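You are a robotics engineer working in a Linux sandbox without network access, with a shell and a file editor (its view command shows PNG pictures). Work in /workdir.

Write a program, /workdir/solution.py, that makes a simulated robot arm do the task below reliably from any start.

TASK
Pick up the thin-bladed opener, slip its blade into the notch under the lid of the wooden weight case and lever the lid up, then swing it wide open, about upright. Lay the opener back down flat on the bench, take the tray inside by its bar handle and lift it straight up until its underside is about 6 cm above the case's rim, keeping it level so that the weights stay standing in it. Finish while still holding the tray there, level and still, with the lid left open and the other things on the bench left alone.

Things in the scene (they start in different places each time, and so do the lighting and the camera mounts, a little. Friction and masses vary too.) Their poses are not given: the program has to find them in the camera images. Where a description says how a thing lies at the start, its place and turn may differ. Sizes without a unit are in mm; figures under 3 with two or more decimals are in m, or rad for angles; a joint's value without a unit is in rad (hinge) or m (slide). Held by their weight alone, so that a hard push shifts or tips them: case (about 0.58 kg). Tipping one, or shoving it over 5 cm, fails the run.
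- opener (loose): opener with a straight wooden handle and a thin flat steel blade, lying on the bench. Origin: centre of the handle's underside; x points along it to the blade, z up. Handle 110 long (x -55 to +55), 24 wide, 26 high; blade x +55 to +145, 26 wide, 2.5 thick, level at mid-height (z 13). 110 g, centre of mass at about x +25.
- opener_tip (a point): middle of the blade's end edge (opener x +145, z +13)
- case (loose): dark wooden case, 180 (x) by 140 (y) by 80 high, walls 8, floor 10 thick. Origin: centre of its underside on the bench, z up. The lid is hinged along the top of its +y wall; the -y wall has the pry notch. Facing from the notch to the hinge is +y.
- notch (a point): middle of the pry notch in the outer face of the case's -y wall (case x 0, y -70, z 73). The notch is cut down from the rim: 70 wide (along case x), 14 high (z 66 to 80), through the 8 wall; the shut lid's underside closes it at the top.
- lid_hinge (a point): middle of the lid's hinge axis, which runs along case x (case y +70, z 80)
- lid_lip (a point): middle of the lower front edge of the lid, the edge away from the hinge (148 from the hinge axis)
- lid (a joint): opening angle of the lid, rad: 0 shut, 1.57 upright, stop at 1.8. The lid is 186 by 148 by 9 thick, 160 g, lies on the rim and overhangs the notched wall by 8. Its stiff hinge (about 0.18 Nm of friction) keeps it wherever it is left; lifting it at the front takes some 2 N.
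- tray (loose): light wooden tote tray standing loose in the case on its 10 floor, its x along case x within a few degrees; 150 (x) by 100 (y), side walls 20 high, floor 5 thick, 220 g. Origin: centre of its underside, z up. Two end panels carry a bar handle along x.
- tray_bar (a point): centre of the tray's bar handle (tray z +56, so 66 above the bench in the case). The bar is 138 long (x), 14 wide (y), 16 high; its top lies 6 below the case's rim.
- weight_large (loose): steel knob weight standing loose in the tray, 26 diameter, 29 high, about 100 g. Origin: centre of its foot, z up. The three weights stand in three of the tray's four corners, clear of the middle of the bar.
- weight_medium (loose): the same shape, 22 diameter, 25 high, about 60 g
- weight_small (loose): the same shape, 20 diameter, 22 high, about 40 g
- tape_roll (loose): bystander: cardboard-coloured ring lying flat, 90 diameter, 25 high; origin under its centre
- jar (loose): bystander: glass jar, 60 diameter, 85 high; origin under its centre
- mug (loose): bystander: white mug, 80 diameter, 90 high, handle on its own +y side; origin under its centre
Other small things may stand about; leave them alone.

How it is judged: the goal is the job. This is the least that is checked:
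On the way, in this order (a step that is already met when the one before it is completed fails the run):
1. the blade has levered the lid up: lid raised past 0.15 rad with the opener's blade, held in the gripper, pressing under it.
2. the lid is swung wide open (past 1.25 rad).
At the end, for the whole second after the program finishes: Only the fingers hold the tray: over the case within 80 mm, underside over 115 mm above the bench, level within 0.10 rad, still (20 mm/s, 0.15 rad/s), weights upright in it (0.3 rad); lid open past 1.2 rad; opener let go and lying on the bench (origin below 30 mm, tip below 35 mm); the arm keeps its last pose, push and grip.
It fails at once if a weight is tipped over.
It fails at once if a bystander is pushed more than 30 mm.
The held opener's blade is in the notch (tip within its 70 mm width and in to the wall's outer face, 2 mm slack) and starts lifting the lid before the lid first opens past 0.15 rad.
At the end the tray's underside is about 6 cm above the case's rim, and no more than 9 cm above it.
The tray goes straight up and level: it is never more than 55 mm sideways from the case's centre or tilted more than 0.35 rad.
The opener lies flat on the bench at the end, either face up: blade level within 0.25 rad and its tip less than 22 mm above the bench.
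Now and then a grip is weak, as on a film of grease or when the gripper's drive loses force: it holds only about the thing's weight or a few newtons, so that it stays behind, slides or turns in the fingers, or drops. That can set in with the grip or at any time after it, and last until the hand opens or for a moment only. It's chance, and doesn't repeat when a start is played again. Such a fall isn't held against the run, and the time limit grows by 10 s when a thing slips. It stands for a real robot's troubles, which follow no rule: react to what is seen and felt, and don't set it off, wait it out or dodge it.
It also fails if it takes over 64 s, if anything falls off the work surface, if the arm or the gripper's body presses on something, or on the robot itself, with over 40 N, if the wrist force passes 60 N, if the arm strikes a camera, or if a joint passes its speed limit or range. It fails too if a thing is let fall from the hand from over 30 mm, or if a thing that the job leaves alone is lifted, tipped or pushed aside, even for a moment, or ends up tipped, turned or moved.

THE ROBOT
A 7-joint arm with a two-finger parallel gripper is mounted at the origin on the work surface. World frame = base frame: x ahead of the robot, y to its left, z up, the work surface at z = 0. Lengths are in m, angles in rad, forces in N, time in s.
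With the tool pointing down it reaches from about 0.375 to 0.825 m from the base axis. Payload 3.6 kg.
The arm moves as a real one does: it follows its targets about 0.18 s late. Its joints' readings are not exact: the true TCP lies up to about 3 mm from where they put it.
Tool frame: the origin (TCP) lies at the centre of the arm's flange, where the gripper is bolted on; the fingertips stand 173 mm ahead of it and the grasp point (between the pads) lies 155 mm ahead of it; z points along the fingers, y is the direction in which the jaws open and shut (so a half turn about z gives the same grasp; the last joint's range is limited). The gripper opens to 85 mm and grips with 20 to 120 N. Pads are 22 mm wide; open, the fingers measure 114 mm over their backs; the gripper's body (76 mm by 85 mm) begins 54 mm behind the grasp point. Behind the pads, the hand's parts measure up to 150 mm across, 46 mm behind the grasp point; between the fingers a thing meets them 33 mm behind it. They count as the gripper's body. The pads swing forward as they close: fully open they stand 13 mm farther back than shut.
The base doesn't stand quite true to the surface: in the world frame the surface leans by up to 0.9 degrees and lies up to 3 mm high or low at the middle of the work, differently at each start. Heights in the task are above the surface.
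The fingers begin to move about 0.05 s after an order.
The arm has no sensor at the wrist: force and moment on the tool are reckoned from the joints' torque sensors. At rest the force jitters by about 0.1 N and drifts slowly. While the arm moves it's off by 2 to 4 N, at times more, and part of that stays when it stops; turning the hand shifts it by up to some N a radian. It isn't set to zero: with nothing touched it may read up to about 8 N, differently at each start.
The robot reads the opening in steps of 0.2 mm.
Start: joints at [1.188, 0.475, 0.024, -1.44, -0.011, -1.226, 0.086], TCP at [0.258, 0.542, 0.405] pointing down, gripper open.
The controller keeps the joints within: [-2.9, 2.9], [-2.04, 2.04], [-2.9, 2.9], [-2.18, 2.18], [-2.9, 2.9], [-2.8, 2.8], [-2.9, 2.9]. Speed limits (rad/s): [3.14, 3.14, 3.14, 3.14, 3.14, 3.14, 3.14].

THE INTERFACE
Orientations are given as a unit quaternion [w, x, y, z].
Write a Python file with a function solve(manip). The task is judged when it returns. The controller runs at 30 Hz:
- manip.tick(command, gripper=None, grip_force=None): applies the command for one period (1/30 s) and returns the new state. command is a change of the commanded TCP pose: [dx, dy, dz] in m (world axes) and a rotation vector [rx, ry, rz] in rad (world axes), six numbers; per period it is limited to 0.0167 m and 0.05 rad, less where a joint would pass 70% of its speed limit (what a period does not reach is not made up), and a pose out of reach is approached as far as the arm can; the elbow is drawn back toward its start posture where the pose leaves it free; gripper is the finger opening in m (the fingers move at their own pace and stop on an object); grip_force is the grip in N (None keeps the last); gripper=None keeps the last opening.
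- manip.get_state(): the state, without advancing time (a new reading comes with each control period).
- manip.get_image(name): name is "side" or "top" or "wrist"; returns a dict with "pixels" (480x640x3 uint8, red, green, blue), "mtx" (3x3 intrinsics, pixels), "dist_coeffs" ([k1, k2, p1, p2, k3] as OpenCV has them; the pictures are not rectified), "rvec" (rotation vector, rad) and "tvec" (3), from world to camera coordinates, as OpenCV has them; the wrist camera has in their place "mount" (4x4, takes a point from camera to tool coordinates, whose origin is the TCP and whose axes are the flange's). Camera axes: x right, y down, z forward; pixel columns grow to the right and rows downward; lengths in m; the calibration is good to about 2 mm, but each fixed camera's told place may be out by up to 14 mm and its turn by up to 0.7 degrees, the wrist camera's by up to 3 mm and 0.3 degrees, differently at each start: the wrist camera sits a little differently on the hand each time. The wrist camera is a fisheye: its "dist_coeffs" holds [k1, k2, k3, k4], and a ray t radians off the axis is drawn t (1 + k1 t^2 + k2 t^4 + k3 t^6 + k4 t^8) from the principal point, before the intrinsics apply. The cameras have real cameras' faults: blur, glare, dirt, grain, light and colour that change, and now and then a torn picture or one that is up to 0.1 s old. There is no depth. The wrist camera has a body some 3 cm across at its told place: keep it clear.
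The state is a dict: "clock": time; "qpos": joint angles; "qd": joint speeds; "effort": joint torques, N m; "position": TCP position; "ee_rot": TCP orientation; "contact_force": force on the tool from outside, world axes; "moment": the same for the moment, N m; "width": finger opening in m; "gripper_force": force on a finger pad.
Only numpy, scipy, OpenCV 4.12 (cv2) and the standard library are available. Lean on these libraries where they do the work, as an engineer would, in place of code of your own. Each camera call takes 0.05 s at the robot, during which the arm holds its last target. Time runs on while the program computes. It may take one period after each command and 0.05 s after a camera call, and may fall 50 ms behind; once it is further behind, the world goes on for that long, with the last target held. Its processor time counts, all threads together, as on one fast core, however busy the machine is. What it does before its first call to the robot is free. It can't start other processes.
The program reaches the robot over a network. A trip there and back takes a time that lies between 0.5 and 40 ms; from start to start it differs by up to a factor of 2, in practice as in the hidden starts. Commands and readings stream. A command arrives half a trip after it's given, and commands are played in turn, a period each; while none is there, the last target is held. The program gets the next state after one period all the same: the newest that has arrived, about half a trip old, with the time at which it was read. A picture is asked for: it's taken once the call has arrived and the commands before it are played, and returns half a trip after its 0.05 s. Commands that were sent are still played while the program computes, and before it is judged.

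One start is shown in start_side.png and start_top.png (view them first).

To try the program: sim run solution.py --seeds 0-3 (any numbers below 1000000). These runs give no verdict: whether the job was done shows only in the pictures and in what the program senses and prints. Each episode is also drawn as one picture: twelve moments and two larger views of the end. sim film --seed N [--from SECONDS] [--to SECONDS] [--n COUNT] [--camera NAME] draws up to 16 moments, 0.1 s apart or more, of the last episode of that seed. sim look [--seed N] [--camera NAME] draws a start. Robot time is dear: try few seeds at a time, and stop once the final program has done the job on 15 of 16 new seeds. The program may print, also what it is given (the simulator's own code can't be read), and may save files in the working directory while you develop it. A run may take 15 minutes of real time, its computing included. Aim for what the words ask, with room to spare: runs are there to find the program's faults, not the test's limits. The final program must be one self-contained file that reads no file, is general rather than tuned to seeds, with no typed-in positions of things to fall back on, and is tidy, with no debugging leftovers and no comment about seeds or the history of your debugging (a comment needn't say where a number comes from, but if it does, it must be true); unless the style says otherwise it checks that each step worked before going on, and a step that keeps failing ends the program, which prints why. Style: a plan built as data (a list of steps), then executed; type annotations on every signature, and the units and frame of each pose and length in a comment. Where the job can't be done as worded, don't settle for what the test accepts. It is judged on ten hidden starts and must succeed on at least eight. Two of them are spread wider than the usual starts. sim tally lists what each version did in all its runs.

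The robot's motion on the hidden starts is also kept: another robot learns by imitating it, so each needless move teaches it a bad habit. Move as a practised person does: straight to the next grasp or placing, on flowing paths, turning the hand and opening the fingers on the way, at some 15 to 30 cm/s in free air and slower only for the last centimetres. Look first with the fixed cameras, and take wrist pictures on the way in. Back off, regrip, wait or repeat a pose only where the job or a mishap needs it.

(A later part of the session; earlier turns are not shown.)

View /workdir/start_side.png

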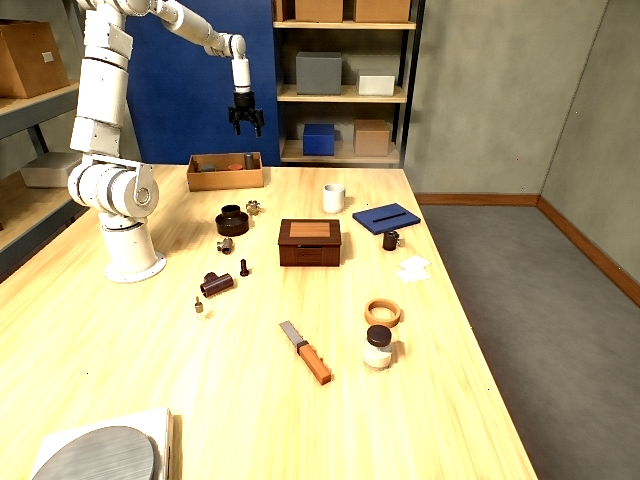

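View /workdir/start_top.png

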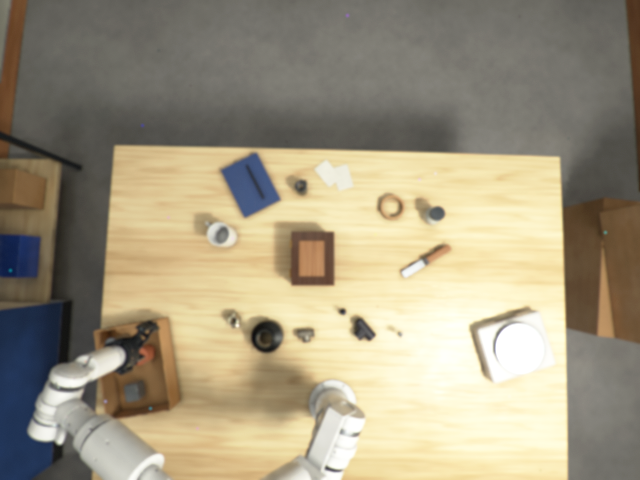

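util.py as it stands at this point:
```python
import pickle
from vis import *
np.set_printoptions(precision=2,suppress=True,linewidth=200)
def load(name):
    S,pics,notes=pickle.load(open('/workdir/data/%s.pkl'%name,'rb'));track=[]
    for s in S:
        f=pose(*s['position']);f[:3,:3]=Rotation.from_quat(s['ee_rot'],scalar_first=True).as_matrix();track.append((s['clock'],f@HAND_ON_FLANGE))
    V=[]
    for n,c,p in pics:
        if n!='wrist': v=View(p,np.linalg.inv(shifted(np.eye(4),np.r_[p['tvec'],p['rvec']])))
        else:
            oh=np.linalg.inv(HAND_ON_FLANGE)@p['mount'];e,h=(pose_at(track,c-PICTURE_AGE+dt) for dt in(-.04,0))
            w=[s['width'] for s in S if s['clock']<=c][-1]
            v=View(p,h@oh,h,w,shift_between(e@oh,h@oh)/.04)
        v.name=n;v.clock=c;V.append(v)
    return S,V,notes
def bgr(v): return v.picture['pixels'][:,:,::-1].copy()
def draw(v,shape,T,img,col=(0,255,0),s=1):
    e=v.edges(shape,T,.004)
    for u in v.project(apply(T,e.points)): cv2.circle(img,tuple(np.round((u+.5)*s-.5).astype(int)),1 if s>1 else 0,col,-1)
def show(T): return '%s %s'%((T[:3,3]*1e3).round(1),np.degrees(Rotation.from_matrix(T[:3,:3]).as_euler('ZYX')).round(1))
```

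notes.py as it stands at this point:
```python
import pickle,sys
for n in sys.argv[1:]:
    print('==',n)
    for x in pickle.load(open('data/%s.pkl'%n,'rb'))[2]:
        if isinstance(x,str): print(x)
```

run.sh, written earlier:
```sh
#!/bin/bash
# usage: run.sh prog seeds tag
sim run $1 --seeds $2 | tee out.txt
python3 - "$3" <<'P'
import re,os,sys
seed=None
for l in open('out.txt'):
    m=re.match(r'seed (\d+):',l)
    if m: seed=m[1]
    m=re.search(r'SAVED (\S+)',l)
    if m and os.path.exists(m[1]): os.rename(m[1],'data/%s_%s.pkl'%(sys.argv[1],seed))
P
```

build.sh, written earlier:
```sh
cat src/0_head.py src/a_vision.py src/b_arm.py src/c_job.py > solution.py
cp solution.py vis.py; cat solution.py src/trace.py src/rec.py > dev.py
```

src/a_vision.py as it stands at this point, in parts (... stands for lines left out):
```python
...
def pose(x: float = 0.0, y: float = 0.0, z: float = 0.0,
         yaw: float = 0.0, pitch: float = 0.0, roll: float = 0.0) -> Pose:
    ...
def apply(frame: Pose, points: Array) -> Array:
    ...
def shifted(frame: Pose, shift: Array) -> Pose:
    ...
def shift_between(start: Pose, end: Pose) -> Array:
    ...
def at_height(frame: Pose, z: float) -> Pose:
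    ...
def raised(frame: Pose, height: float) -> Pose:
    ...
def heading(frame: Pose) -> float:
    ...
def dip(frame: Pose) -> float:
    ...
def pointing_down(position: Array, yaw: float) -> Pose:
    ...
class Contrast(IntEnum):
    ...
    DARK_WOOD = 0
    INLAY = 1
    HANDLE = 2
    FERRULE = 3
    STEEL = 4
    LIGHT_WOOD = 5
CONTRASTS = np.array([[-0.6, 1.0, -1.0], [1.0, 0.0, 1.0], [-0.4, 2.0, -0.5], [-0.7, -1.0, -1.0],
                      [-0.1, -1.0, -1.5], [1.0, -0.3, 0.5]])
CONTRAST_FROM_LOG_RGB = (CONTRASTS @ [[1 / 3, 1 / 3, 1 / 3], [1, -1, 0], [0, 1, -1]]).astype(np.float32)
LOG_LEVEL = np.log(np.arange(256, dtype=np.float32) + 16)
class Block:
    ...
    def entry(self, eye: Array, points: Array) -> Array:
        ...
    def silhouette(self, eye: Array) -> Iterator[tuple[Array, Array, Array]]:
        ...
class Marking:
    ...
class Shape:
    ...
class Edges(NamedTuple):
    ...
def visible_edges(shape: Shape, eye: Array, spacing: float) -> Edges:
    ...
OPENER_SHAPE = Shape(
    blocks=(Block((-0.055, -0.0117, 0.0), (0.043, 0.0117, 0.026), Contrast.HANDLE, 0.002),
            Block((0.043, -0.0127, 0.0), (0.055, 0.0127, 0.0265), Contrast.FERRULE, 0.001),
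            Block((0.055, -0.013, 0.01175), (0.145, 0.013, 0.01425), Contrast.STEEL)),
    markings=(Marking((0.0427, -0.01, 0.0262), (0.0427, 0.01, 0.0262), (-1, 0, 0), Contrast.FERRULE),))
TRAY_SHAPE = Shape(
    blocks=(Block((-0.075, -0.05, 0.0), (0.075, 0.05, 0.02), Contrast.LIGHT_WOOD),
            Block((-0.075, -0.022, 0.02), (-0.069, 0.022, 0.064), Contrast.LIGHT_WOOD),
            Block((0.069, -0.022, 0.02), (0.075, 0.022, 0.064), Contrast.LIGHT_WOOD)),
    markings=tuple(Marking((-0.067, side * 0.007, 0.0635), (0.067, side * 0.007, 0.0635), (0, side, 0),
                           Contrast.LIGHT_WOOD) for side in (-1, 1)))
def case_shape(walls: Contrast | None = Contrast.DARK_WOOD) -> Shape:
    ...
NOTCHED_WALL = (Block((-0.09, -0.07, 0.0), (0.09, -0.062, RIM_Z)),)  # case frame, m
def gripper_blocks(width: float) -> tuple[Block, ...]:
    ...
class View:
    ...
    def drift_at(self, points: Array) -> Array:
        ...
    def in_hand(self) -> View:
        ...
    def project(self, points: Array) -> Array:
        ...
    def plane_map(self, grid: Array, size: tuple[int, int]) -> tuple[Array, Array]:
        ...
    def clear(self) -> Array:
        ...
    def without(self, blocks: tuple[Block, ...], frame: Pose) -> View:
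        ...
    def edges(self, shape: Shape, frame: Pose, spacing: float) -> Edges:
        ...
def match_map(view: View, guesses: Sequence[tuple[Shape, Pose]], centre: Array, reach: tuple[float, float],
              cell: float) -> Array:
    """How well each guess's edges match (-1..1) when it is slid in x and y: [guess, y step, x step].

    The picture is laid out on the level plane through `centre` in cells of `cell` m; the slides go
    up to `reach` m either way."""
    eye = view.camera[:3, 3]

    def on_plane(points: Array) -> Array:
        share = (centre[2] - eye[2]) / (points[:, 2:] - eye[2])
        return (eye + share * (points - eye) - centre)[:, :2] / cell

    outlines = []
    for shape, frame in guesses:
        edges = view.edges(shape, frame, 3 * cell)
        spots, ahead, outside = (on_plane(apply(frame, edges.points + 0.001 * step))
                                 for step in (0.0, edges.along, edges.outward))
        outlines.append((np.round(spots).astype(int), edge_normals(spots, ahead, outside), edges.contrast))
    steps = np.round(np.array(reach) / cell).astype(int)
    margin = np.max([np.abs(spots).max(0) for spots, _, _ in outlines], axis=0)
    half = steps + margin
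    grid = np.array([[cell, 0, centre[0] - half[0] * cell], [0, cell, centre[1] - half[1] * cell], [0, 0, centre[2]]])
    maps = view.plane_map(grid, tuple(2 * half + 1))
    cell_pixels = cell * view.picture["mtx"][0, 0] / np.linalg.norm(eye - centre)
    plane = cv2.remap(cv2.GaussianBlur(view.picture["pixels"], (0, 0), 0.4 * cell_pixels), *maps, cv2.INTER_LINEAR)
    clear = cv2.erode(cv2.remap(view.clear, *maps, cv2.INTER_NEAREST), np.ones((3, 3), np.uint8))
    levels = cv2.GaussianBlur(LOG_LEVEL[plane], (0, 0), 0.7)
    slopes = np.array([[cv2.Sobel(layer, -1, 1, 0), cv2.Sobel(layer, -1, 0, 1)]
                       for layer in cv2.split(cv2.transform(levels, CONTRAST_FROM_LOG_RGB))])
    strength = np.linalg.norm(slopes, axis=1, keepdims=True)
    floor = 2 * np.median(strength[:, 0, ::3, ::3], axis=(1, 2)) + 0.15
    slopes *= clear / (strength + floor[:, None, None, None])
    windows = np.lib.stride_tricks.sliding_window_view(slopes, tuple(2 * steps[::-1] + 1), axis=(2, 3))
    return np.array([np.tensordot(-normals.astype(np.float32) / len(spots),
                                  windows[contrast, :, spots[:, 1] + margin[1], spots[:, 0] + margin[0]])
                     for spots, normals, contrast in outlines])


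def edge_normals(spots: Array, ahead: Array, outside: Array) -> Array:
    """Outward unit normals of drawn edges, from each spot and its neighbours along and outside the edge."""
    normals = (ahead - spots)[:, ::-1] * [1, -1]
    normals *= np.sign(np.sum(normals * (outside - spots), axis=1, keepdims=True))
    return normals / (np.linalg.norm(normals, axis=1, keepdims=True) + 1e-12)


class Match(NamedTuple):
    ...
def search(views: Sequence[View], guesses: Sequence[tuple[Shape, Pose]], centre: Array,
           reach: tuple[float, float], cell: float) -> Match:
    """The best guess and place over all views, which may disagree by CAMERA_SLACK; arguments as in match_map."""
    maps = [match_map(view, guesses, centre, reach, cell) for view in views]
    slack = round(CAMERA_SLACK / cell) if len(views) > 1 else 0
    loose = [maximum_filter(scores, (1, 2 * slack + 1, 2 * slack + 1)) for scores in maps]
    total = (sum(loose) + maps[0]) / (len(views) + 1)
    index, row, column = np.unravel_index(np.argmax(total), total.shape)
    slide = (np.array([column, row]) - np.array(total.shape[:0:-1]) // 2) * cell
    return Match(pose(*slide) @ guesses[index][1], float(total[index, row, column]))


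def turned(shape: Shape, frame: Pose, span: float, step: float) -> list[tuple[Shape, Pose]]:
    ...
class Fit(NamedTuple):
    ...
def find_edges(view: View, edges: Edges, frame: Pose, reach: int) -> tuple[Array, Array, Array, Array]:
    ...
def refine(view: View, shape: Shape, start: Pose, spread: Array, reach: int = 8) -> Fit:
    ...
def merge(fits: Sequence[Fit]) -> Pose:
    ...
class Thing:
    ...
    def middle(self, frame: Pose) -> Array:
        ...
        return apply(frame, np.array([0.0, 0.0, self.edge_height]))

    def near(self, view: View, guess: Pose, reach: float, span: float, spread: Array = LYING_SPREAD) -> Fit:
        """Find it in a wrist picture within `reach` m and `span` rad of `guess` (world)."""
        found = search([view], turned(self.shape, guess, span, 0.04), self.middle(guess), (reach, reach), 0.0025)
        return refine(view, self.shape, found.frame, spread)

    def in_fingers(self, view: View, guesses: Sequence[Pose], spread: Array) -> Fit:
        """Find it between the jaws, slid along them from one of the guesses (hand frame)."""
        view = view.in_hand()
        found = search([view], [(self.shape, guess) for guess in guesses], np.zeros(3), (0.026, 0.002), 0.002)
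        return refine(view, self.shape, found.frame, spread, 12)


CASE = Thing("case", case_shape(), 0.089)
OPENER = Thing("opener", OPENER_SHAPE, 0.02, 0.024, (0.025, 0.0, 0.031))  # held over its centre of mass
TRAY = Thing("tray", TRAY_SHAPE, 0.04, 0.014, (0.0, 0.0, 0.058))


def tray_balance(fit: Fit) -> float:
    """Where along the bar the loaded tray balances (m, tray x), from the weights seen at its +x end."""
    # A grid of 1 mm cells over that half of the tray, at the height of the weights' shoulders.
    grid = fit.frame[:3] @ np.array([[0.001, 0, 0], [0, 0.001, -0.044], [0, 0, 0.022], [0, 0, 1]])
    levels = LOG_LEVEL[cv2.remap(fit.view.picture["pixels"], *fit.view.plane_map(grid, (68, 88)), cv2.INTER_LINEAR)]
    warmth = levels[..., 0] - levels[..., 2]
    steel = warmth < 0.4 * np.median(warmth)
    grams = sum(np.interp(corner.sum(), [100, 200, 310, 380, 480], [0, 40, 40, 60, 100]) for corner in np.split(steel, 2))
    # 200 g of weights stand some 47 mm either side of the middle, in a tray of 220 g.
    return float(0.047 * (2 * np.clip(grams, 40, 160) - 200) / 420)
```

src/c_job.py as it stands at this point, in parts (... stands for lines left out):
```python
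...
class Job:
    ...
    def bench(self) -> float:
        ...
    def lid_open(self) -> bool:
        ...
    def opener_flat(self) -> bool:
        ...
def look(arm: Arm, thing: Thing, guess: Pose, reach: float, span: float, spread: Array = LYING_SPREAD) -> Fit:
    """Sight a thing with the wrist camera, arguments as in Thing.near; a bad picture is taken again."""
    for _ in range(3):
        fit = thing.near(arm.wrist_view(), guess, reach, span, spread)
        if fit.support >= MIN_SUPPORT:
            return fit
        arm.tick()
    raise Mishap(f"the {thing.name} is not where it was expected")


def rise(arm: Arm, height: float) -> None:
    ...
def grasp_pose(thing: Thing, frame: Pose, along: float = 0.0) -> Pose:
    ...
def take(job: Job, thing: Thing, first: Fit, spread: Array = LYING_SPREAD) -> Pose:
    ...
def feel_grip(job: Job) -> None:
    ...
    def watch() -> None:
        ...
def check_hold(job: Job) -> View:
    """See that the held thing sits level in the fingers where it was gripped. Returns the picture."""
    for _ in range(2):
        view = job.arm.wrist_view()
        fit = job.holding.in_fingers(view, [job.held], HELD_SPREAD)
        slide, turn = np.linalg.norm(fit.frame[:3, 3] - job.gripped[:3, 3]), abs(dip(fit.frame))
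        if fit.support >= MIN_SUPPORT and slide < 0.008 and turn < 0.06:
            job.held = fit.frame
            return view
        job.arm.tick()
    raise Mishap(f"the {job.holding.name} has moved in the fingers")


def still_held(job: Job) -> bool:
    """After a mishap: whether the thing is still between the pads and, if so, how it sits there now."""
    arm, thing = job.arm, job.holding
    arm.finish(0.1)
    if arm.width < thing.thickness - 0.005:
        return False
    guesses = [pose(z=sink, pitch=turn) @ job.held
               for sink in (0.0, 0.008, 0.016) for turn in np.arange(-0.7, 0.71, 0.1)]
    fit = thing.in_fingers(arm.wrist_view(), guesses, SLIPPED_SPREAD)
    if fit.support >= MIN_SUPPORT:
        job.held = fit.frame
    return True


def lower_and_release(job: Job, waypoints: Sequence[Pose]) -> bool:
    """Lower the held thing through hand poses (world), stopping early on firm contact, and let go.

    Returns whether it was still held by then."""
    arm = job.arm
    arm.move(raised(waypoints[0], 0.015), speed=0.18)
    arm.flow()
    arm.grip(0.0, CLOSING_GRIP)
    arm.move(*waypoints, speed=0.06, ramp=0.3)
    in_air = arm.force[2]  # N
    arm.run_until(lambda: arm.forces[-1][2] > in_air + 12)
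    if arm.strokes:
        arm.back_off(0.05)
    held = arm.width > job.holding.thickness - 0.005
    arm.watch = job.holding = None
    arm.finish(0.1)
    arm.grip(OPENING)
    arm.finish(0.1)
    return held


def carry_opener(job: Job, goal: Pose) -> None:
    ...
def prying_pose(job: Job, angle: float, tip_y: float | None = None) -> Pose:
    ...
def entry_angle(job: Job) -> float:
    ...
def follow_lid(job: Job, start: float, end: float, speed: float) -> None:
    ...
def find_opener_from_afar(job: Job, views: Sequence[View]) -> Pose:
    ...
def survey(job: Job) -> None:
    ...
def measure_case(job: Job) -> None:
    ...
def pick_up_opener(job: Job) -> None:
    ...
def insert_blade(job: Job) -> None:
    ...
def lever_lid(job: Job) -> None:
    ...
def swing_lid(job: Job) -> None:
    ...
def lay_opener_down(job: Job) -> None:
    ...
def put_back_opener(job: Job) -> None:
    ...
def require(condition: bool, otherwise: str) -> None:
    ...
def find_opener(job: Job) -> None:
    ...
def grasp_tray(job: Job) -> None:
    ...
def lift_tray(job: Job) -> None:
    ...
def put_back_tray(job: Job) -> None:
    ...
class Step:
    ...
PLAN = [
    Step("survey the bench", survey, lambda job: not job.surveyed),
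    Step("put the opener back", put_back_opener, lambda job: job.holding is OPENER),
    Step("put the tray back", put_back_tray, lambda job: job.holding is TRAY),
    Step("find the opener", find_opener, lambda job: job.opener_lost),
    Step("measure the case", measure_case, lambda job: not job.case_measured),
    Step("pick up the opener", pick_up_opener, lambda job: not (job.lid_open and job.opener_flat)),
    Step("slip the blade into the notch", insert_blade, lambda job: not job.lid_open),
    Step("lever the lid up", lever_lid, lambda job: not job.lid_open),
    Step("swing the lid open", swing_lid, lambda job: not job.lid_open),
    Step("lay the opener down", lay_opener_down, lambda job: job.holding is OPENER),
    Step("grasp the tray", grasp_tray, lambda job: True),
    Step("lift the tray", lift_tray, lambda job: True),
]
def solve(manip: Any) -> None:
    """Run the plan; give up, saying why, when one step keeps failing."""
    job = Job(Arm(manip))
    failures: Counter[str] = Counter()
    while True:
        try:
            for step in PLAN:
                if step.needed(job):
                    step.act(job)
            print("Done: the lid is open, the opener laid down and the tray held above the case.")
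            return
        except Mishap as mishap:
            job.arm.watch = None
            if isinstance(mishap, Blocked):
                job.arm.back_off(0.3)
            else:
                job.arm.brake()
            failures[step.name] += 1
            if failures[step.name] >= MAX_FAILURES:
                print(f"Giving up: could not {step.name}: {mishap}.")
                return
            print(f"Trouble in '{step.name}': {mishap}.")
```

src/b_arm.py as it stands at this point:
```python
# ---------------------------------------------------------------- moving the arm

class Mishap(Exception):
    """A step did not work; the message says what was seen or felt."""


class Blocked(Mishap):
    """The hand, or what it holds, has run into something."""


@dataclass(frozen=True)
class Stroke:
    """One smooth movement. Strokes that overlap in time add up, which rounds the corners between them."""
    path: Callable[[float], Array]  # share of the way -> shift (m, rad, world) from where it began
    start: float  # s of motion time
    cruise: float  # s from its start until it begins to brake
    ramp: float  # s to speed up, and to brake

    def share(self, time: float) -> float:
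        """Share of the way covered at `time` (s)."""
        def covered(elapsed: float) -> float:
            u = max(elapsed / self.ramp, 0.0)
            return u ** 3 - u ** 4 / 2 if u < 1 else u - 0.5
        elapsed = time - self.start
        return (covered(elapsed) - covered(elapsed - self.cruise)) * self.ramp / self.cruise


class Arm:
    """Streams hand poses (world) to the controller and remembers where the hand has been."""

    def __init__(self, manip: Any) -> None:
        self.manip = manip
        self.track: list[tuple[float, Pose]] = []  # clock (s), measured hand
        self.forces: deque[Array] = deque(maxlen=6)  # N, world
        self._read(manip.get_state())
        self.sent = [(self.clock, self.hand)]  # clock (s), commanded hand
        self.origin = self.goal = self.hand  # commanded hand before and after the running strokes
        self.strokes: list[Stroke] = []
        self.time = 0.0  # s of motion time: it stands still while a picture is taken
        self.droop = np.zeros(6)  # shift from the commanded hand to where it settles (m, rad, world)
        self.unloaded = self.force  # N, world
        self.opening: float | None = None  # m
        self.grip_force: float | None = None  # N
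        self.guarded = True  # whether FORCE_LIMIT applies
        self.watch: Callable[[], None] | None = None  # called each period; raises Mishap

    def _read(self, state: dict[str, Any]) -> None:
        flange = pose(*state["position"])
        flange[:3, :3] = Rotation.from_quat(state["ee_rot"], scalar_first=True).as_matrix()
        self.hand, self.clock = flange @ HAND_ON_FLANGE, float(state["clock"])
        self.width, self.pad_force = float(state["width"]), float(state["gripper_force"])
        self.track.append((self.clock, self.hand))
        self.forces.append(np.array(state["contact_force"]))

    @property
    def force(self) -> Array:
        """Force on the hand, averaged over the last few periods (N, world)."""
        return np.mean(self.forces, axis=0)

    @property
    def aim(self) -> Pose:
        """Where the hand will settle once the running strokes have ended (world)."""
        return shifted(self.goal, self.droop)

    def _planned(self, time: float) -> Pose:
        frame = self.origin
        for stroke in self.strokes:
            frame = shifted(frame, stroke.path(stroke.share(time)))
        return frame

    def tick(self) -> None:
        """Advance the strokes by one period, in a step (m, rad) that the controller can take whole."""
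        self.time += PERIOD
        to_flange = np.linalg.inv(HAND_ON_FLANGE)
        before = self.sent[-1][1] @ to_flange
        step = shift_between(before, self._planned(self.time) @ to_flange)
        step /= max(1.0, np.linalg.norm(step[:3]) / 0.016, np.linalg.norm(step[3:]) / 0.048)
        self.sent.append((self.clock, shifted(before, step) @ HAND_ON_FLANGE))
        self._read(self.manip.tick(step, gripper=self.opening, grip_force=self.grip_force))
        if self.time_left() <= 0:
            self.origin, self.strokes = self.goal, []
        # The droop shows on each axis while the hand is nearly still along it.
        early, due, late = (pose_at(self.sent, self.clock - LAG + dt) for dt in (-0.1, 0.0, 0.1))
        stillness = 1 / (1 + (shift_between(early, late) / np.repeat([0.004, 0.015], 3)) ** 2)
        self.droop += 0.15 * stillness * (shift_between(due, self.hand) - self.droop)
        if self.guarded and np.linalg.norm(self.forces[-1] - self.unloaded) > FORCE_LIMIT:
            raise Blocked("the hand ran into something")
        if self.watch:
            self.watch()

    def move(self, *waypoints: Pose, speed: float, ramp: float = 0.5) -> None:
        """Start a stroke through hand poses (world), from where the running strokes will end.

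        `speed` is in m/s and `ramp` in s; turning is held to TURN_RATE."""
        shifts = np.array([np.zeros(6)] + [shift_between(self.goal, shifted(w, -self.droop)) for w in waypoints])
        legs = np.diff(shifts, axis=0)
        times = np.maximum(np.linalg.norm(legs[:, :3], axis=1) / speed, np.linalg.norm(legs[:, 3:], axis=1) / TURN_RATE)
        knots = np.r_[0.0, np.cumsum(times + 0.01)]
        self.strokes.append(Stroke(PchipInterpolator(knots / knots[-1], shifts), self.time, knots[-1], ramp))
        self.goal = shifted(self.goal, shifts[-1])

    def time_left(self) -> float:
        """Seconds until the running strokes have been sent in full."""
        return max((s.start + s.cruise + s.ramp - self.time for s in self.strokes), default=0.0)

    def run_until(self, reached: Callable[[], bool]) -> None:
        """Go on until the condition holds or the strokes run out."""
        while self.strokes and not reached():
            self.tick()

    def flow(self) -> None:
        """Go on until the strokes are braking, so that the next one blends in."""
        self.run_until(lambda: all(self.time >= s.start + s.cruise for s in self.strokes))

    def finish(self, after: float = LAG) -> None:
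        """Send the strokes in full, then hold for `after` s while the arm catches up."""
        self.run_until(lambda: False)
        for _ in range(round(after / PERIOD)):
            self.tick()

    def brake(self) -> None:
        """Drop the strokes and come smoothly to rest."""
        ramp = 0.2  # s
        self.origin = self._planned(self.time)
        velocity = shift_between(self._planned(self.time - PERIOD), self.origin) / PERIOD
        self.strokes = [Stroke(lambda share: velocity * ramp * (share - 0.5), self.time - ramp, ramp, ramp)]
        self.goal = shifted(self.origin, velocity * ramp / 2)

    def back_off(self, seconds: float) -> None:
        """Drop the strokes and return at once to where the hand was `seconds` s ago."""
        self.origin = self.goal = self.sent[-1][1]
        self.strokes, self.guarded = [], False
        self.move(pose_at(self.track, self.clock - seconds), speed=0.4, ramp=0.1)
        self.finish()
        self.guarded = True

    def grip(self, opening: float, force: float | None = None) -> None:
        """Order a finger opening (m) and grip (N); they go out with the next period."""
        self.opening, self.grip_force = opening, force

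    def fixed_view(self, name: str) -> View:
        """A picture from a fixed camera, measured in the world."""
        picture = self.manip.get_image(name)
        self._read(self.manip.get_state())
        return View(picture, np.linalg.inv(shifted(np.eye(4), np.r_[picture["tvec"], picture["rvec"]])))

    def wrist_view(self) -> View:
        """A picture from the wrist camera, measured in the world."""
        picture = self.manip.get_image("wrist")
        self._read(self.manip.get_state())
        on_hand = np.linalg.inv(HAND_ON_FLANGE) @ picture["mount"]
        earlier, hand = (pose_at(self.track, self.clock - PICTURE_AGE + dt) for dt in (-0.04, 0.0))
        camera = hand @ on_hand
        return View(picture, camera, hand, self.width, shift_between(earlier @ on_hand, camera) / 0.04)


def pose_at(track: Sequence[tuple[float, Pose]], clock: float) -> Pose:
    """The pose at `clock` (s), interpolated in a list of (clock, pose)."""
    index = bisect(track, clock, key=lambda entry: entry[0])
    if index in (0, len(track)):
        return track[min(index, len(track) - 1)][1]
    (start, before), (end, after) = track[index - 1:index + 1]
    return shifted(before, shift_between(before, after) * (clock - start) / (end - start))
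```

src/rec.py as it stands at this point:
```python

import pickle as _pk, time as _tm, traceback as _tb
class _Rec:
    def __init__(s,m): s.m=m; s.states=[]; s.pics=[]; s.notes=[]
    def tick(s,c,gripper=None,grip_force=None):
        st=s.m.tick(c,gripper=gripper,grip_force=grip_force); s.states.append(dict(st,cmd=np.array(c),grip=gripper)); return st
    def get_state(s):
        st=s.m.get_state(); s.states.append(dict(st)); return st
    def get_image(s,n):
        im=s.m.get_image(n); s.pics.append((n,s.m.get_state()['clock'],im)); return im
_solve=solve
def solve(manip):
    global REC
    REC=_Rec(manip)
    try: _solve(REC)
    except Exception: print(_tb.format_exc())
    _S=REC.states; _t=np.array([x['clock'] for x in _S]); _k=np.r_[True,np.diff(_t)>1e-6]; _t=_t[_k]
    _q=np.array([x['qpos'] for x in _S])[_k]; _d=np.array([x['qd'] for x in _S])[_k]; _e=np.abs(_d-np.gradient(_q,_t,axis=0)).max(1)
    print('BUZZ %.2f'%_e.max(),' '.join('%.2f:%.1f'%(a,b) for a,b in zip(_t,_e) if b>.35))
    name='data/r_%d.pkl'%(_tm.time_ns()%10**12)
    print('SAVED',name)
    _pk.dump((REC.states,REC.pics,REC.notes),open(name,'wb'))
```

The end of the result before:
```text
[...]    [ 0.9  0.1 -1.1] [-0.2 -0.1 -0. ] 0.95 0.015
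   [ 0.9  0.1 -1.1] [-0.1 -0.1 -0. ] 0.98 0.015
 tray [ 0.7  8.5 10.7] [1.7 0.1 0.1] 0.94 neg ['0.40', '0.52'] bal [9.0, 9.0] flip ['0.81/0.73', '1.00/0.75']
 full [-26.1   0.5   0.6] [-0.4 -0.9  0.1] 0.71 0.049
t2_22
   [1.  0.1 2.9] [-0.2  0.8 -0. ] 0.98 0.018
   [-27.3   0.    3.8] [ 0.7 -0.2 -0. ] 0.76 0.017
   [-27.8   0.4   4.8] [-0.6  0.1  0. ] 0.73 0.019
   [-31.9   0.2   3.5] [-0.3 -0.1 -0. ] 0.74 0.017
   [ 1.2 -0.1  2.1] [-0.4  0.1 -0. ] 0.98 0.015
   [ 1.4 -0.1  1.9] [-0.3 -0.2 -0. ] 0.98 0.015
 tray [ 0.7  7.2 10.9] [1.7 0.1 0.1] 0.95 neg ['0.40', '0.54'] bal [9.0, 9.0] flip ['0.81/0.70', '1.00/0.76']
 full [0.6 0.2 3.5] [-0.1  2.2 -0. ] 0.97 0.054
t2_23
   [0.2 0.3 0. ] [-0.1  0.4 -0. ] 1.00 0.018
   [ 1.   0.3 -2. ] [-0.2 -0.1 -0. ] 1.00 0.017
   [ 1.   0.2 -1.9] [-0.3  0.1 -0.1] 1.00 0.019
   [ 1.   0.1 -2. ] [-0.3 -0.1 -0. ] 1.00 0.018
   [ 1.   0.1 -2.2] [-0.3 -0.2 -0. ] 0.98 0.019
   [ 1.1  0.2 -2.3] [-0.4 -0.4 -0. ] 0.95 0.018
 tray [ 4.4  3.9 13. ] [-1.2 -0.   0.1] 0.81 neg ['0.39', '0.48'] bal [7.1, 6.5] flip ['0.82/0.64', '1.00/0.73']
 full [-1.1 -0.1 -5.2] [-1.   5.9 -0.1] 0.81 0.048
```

```bash
cd /workdir; python3 - <<'E'
def rep(a,b):
    global s
    assert a in s,a
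    s=s.replace(a,b)
s=open('src/a_vision.py').read()
rep('''              cell: float) -> Array:''','''              cell: float, least_seen: float = 1.0) -> Array:''')
rep('''    up to `reach` m either way."""''','''    up to `reach` m either way. Hidden edges count against a guess only while less than the share
    `least_seen` of them is in view."""''')
i=s.index("    windows = np.lib");j=s.index("def edge_normals")
s=s[:i]+'''    slid_slopes = np.lib.stride_tricks.sliding_window_view(slopes, tuple(2 * steps[::-1] + 1), axis=(2, 3))
    slid_clear = np.lib.stride_tricks.sliding_window_view(clear, tuple(2 * steps[::-1] + 1))
    scores = []
    for spots, normals, contrast in outlines:
        columns, rows = (spots + margin).T
        seen = np.maximum(slid_clear[rows, columns].sum(0, dtype=np.float32), least_seen * len(spots))
        scores.append(np.tensordot(-normals.astype(np.float32), slid_slopes[contrast, :, rows, columns]) / seen)
    return np.array(scores)


'''+s[j:]
rep("reach: tuple[float, float], cell: float) -> Match:","reach: tuple[float, float], cell: float, least_seen: float = 1.0) -> Match:")
rep("reach, cell) for view","reach, cell, least_seen) for view")
i=s.index("    def in_fingers");j=s.index("CASE = Thing")
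s=s[:i]+'''    def in_fingers(self, view: View, gripped: Pose) -> Fit:
        """Find it between the jaws: where it was gripped (hand frame), or else turned and slid from there."""
        view = view.in_hand()
        unmoved = refine(view, self.shape, gripped, HELD_SPREAD, 12)
        if unmoved.support > 0.85:
            return unmoved
        guesses = [(self.shape, pose(z=sink, pitch=turn) @ gripped)
                   for sink in (0.0, 0.006, 0.012, 0.018) for turn in np.arange(-0.7, 0.71, 0.1)]
        found = search([view], guesses, np.zeros(3), (0.026, 0.002), 0.002, least_seen=0.3)
        slipped = refine(view, self.shape, found.frame, SLIPPED_SPREAD, 12)
        return slipped if slipped.support > unmoved.support + 0.1 else unmoved


'''+s[j:]
rep("[100, 200, 310, 380, 480]","[100, 200, 310, 370, 440]")
open('src/a_vision.py','w').write(s)
s=open('src/c_job.py').read()
rep("in_fingers(view, [job.held], HELD_SPREAD)","in_fingers(view, job.gripped)")
rep("slide < 0.008 and turn < 0.06","slide < 0.008 and turn < 0.05")
i=s.index("    guesses = [pose(z=sink");j=s.index("    if fit.support >= MIN_SUPPORT:\n        job.held")
s=s[:i]+"    fit = thing.in_fingers(arm.wrist_view(), job.gripped)\n"+s[j:]
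rep("""        if fit.support >= MIN_SUPPORT:
            job.lid,""","""        if fit.support >= 0.68:  # the grain of a shut lid can lend the tray's outline over half its support
            job.lid,""")
open('src/c_job.py','w').write(s)
E
sh build.sh; python3 - <<'E'
from util import *
for name in('t1_20','t1_22','t2_22','t2_23'):
    S,V,n=load(name);W=[v for v in V if v.name=='wrist'];case,op,held=n[1];print(name)
    for v in (W[5],W[-3]):
      for d in(pose(),pose(.015),pose(-.015),pose(z=-.012),pose(pitch=.1),pose(pitch=.4),pose(.01,0,-.006,pitch=-.3)):
        f=OPENER.in_fingers(v,d@held);print('  ',show(np.linalg.inv(held)@f.frame),'%.2f'%f.support,end=' |')
      print()
E
./run.sh dev.py 0-1 a; python3 notes.py a_0
```

```text
t1_20
   [-0.7  1.5 -1. ] [-0.3  0.9 -0. ] 1.00 |   [-1.2  1.5 -0.4] [-0.4  2.7 -0. ] 0.98 |   [-1.2  1.5 -0.4] [-0.4  2.7 -0. ] 1.00 |   [-0.3  1.6  0.6] [-0.2  0.4  0. ] 0.89 |   [-1.7  1.5  0.4] [-0.6  4.6  0. ] 1.00 |   [-1.2  1.5 -0.4] [-0.4  2.7 -0. ] 1.00 |   [-1.2  1.5 -0.4] [-0.4  2.7 -0. ] 0.98 |
   [-0.6  1.2 -1.5] [-0.5  0.3 -0. ] 0.98 |   [-0.9  1.2 -1.1] [-0.6  1.4  0. ] 0.98 |   [-0.9  1.2 -1. ] [-0.6  1.5  0. ] 0.98 |   [-0.9  1.2 -1. ] [-0.6  1.5  0. ] 0.98 |   [-0.9  1.2 -1.1] [-0.6  1.4  0. ] 0.98 |   [-0.9  1.2 -1.1] [-0.6  1.4  0. ] 0.98 |   [-0.9  1.2 -1. ] [-0.6  1.5  0. ] 0.98 |
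t1_22
   [ 0.6  0.2 -0.2] [-0.1  0.8 -0. ] 1.00 |   [0.2 0.2 0.4] [-0.1  2.1 -0. ] 0.98 |   [0.2 0.2 0.3] [-0.1  2.2 -0.1] 1.00 |   [0.2 0.2 0.4] [-0.1  2.1 -0. ] 0.98 |   [-0.4  0.2  1.5] [-0.6  5.2 -0.1] 0.89 |   [0.2 0.2 0.4] [-0.1  2.1 -0. ] 0.98 |   [0.2 0.2 0.3] [-0.2  2.2 -0.1] 1.00 |
   [ 0.9  0.1 -1.1] [-0.1 -0.1 -0. ] 0.98 |   [ 1.   0.1 -1.2] [-0.1 -0.5 -0. ] 0.98 |   [ 1.   0.1 -1.2] [-0.1 -0.5 -0. ] 0.98 |   [ 1.   0.1 -1.2] [-0.1 -0.5 -0. ] 0.98 |   [ 1.   0.1 -1.2] [-0.1 -0.5 -0. ] 0.98 |   [ 1.   0.1 -1.2] [-0.1 -0.5 -0. ] 0.98 |   [ 3.7  0.1 -2.4] [  2.4 -17.2  -0. ] 0.63 |
t2_22
   [1.  0.1 2.9] [-0.2  0.8 -0. ] 0.98 |   [0.6 0.2 3.4] [-0.1  2.1 -0. ] 0.95 |   [0.6 0.1 3.4] [-0.2  2.1 -0.1] 1.00 |   [1.  0.1 3. ] [-0.2  0.8 -0. ] 0.98 |   [-0.1  0.1  4.6] [-0.7  5.2 -0. ] 0.87 |   [0.6 0.2 3.4] [-0.1  2.1 -0. ] 0.95 |   [0.6 0.1 3.4] [-0.2  2.1 -0.1] 1.00 |
   [ 1.4 -0.1  1.9] [-0.3 -0.2 -0. ] 0.98 |   [ 1.5 -0.   1.8] [-0.2 -0.5 -0. ] 0.98 |   [ 1.5 -0.1  1.7] [-0.3 -0.7 -0.1] 0.98 |   [ 1.3 -0.1  2. ] [-0.3 -0.1 -0. ] 0.98 |   [-0.2  0.2  5. ] [ 0.4  5.7 -0. ] 0.91 |   [ 1.5 -0.1  1.6] [-0.3 -0.7 -0.1] 0.98 |   [ 4.3  0.2 -0. ] [ -0.2 -17.1  -0. ] 0.72 |
t2_23
   [ 1.   0.3 -2. ] [-0.2 -0.1 -0. ] 1.00 |   [ 1.1  0.3 -2.1] [-0.2 -0.3 -0. ] 1.00 |   [12.   0.6 -1.5] [ 0.2 -0.2  0. ] 0.71 |   [ 2.2 -0.1 11.2] [-0. -0.  0.] 0.72 |   [-0.3  0.3  0.1] [-0.8  5.1 -0. ] 0.74 |   [ 3.9  0.3 -4.2] [ -0.7 -15.8   0. ] 0.83 |   [ 4.   0.3 -3.7] [ -0.8 -17.2   0. ] 0.81 |
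   [ 1.1  0.2 -2.3] [-0.4 -0.4 -0. ] 0.95 |   [ 3.9  0.3 -4.1] [ -0.7 -16.3   0.1] 0.86 |   [ 4.   0.3 -3.8] [ -0.7 -17.6   0. ] 0.83 |   [ 2.2 -0.1 11.4] [ 0.  -0.2  0. ] 0.72 |   [-0.6 -0.4  1.1] [-0.6  6.1 -0.1] 0.83 |   [ 4.   0.3 -3.7] [ -0.7 -17.6   0. ] 0.83 |   [ 4.   0.3 -3.8] [ -0.7 -17.2   0. ] 0.86 |
seed 0: stopped at 8.11 s: the force at the wrist passed 60 N (8.11 s, 0.3 s of it while the program computed)
  peaks (forces smoothed over 0.04 s; joint_speed as a share of its limit): {'wrist_N': 63.95, 'joint_speed': 0.28}
  printed:
    Trouble in 'slip the blade into the notch': the grip on the opener failed: 7 N at 24 mm.
seed 1: ran (23.14 s, 0.37 s of it while the program computed)
  peaks (forces smoothed over 0.04 s; joint_speed as a share of its limit): {'wrist_N': 16.85, 'joint_speed': 0.44}
  printed:
    Done: the lid is open, the opener laid down and the tray held above the case.
    BUZZ 0.11 
    SAVED data/r_853066796492.pkl
seed 0 drawn, picture: /workdir/pics/film_29_0.png
seed 1 drawn, picture: /workdir/pics/film_29_1.png
2 run
== a_0
Traceback (most recent call last):
  File "/workdir/notes.py", line 4, in <module>
    for x in pickle.load(open('data/%s.pkl'%n,'rb'))[2]:
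                         ~~~~^^^^^^^^^^^^^^^^^^^^^^
FileNotFoundError: [Errno 2] No such file or directory: 'data/a_0.pkl'
```

```bash
cd /workdir; python3 notes.py a_1; sim film --seed 0 --from 6.2 --n 12 --camera wrist
```

View /workdir/pics/film_29_1.png

View /workdir/pics/part_2_0.png

```text
== a_1
0.00 survey the bench
0.17 measure the case
2.16     near case [457.8 214.   -1.2] [18.9  0.1  0.3] sup 0.78
2.45     near case [454.6 228.4   0.7] [20.9  0.2  0.4] sup 1.00
2.45 pick up the opener
3.64     near opener [ 560.4 -157.3   -0.7] [-177.6   -0.1    0. ] sup 0.99
4.88     near opener [ 560.1 -159.9   -0.8] [-177.2   -0.1    0.1] sup 0.97
6.21 slip the blade into the notch
8.01     in_fingers opener [23.5 -1.9 30. ] [-179.7   -0.5 -180. ] sup 1.00
9.64 lever the lid up
10.33     in_fingers opener [23.6 -1.8 29.9] [-179.8   -0.6 -180. ] sup 1.00
10.33 swing the lid open
11.22     in_fingers opener [23.6 -1.7 30.2] [ 179.9   -0.6 -179.9] sup 0.93
12.32     in_fingers opener [23.4 -1.8 30.6] [-180.     0.  -179.9] sup 0.95
12.32     near tray [455.6 231.6  11.6] [20.2  0.2  0.4] sup 0.82
12.32 lay the opener down
15.92     near opener [ 563.2 -160.2   -0.5] [-177.4   -0.1    0.1] sup 0.95
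15.92 grasp the tray
18.08     near tray [450.5 228.1  13.1] [20.1  0.4  0. ] sup 0.82
18.08     balance -4.5
19.45 lift the tray
20.27     in_fingers tray [ 4.  -2.4 58.4] [   0.    -0.5 -179.3] sup 0.97
21.63     in_fingers tray [ 3.9 -2.6 59. ] [   0.1   -0.6 -179.4] sup 0.79
picture: /workdir/pics/part_2_0.png
```

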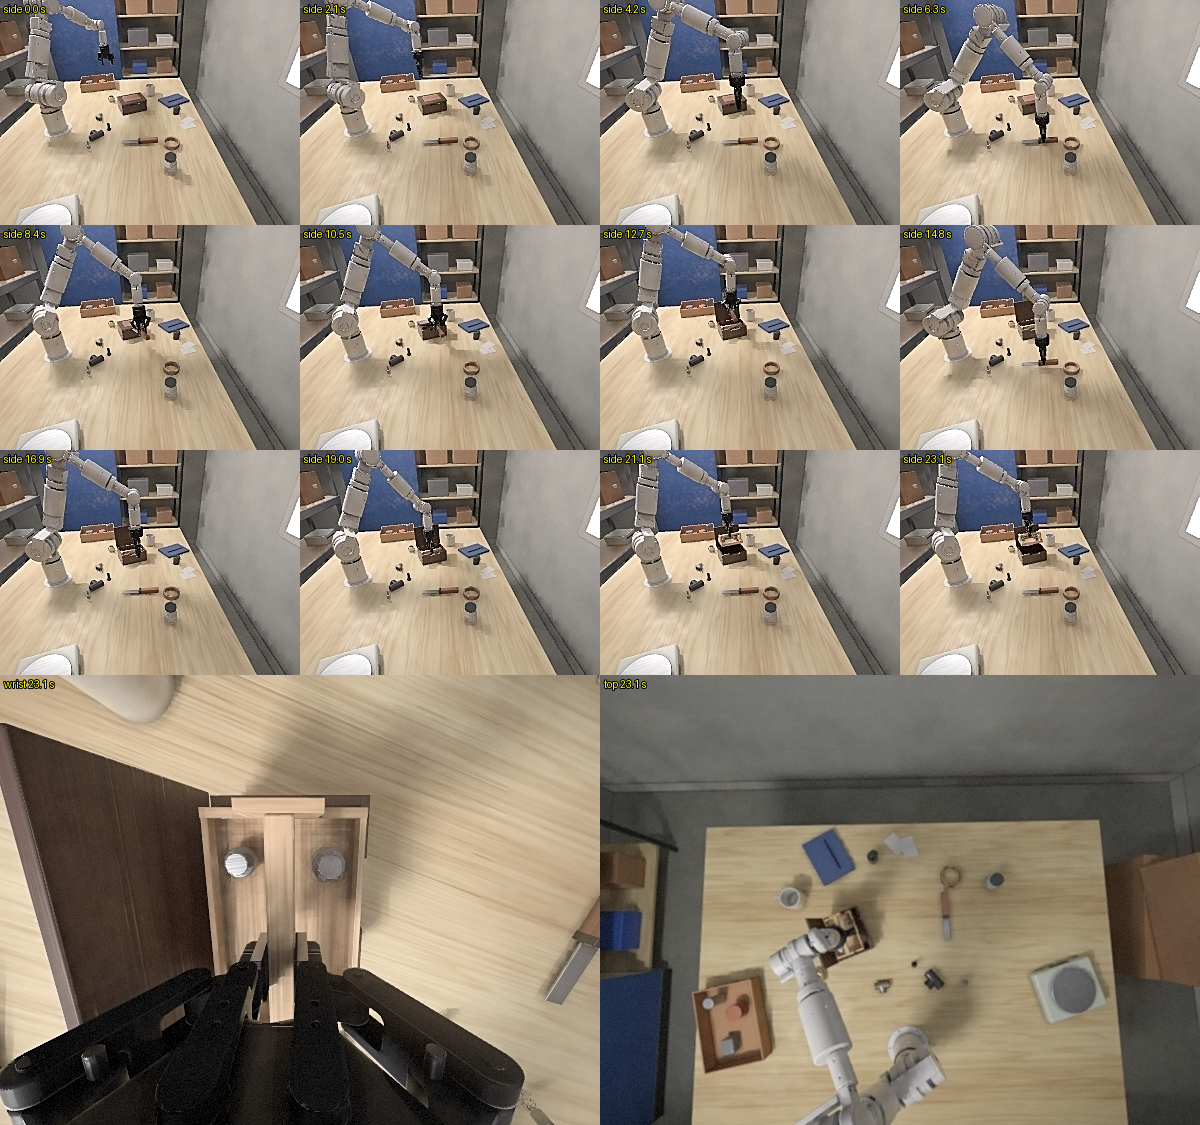

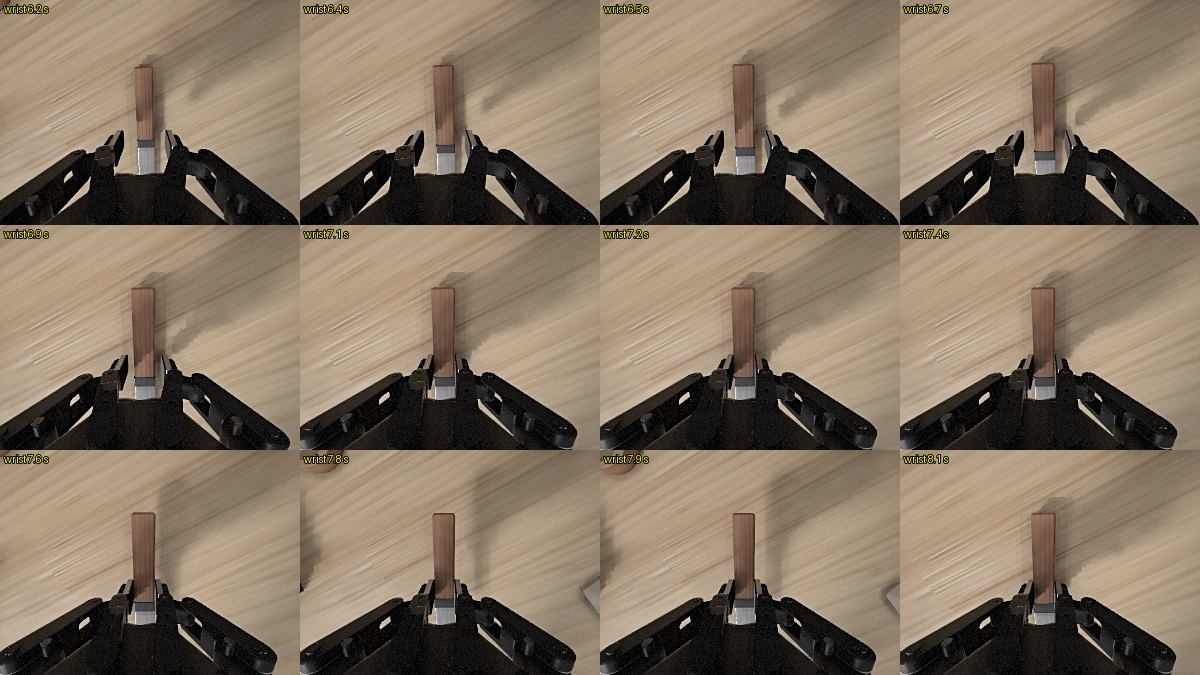

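```bash
cd /workdir; python3 - <<'E'
def rep(a,b):
    global s
    assert a in s,a
    s=s.replace(a,b)
s=open('src/b_arm.py').read()
i=s.index("    def back_off(");j=s.index("    def grip(")
s=s[:i]+'''    def give_way(self, distance: float) -> None:
        """Drop the strokes and stop at once, `distance` m from where the hand is, the way it is being pushed."""
        push = self.forces[-1] - self.unloaded
        self.origin = self.goal = self.sent[-1][1]
        self.strokes, self.guarded = [], False
        self.move(pose(*distance * push / np.linalg.norm(push)) @ self.hand, speed=0.4, ramp=0.07)
        self.finish()
        self.guarded = True

'''+s[j:]
open('src/b_arm.py','w').write(s)
s=open('src/c_job.py').read()
rep("arm.back_off(0.05)","arm.give_way(0.001)");rep("job.arm.back_off(0.3)","job.arm.give_way(0.005)")
open('src/c_job.py','w').write(s)
s=open('src/rec.py').read()
rep("""    def tick(s,c,gripper=None,grip_force=None):
        st=s.m.tick(c,gripper=gripper,grip_force=grip_force);""","""    def tick(s,c,gripper=None,grip_force=None):
        g,f,fake=fault(gripper,grip_force)
        st=s.m.tick(c,gripper=g,grip_force=f)
        if fake: st=dict(st,**fake)
        if len(s.states)%10==0 and LIVE: _pk.dump((s.states,[],s.notes),open('data/live.pkl','wb'))
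       """)
rep("class _Rec:","LIVE=False\ndef fault(g,f): return g,f,None\nclass _Rec:")
rep("except Exception:","except BaseException:")
open('src/rec.py','w').write(s)
E
cat > mkfault.py <<'E'
# usage: mkfault.py 'step-prefix,delay,kind[,duration]' ...   kinds: fake (reports low force), drop, loose, 
import sys
F=[a.split(',') for a in sys.argv[1:]]
open('devf.py','w').write(open('dev.py').read()+'''
LIVE=True;FAULTS=%r;ACTIVE=None;STEP=('',0)
def fault(g,f):
    global ACTIVE
    now=JOB.arm.clock
    if ACTIVE is None and FAULTS and STEP[0].startswith(FAULTS[0][0]) and now>STEP[1]+float(FAULTS[0][1]):
        a=FAULTS.pop(0);ACTIVE=(a[2],now+float(a[3]) if len(a)>3 else 1e9,JOB.holding.thickness);_log('FAULT',a)
    if ACTIVE and (g>0.03 or now>ACTIVE[1]): ACTIVE=None
    if not ACTIVE: return g,f,None
    if ACTIVE[0]=='fake': return g,f,dict(gripper_force=7.)
    if ACTIVE[0]=='drop': return ACTIVE[2]+.01,f,None
    if ACTIVE[0]=='loose': return ACTIVE[2]-.0002,20,dict(gripper_force=40.)
'''%F)
E
sh build.sh; python3 mkfault.py 'slip,0.3,fake' 'lift,0.9,fake'; ./run.sh devf.py 0 f; python3 notes.py f_0
```

```text
seed 0: stopped at 7.57 s: the force at the wrist passed 60 N (7.57 s, 0.23 s of it while the program computed)
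  peaks (forces smoothed over 0.04 s; joint_speed as a share of its limit): {'wrist_N': 71.88, 'joint_speed': 0.24}
  printed:
    Trouble in 'slip the blade into the notch': the grip on the opener failed: 7 N at 23 mm.
    Traceback (most recent call last):
      File "/workdir/devf.py", line 1170, in solve
        try: _solve(REC)
             ~~~~~~^^^^^
      File "/workdir/devf.py", line 1113, in solve
        step.act(job)
        ~~~~~~~~^^^^^
      File "/workdir/devf.py", line 1145, in act
        try: s.act(job)
             ~~~~~^^^^^
      File "/workdir/devf.py", line 1005, in put_back_opener
        if still_held(job):
           ~~~~~~~~~~^^^^^
      File "/workdir/devf.py", line 805, in still_held
        arm.finish(0.1)
        ~~~~~~~~~~^^^^^
      File "/workdir/devf.py", line 641, in finish
        self.tick()
        ~~~~~~~~~^^
      File "/workdir/devf.py", line 601, in tick
        self._read(self.manip.tick(step, gripper=self.opening, grip_force=self.grip_force))
                   ~~~~~~~~~~~~~~~^^^^^^^^^^^^^^^^^^^^^^^^^^^^^^^^^^^^^^^^^^^^^^^^^^^^^^^^
      File "/workdir/devf.py", line 1158, in tick
        st=s.m.tick(c,gripper=g,grip_force=f)
    Over: ended
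    
    BUZZ 0.09 
    SAVED data/r_932528147655.pkl
seed 0 drawn, picture: /workdir/pics/film_30_0.png
1 run
== f_0
0.00 survey the bench
0.15 measure the case
3.07     near case [632.6  19.1  -0. ] [-21.4   0.    0.2] sup 0.83
3.38     near case [632.   18.8   2.2] [-20.8  -0.1   0.2] sup 1.00
3.38 pick up the opener
4.40     near opener [ 472.3 -291.5    0.3] [153.1   0.   -0. ] sup 0.91
5.58     near opener [ 470.2 -294.1    1.9] [153.8  -0.1  -0. ] sup 0.88
6.85 slip the blade into the notch
7.15 FAULT ['slip', '0.3', 'fake']
7.25 !! the grip on the opener failed: 7 N at 23 mm
7.25 put the opener back
```

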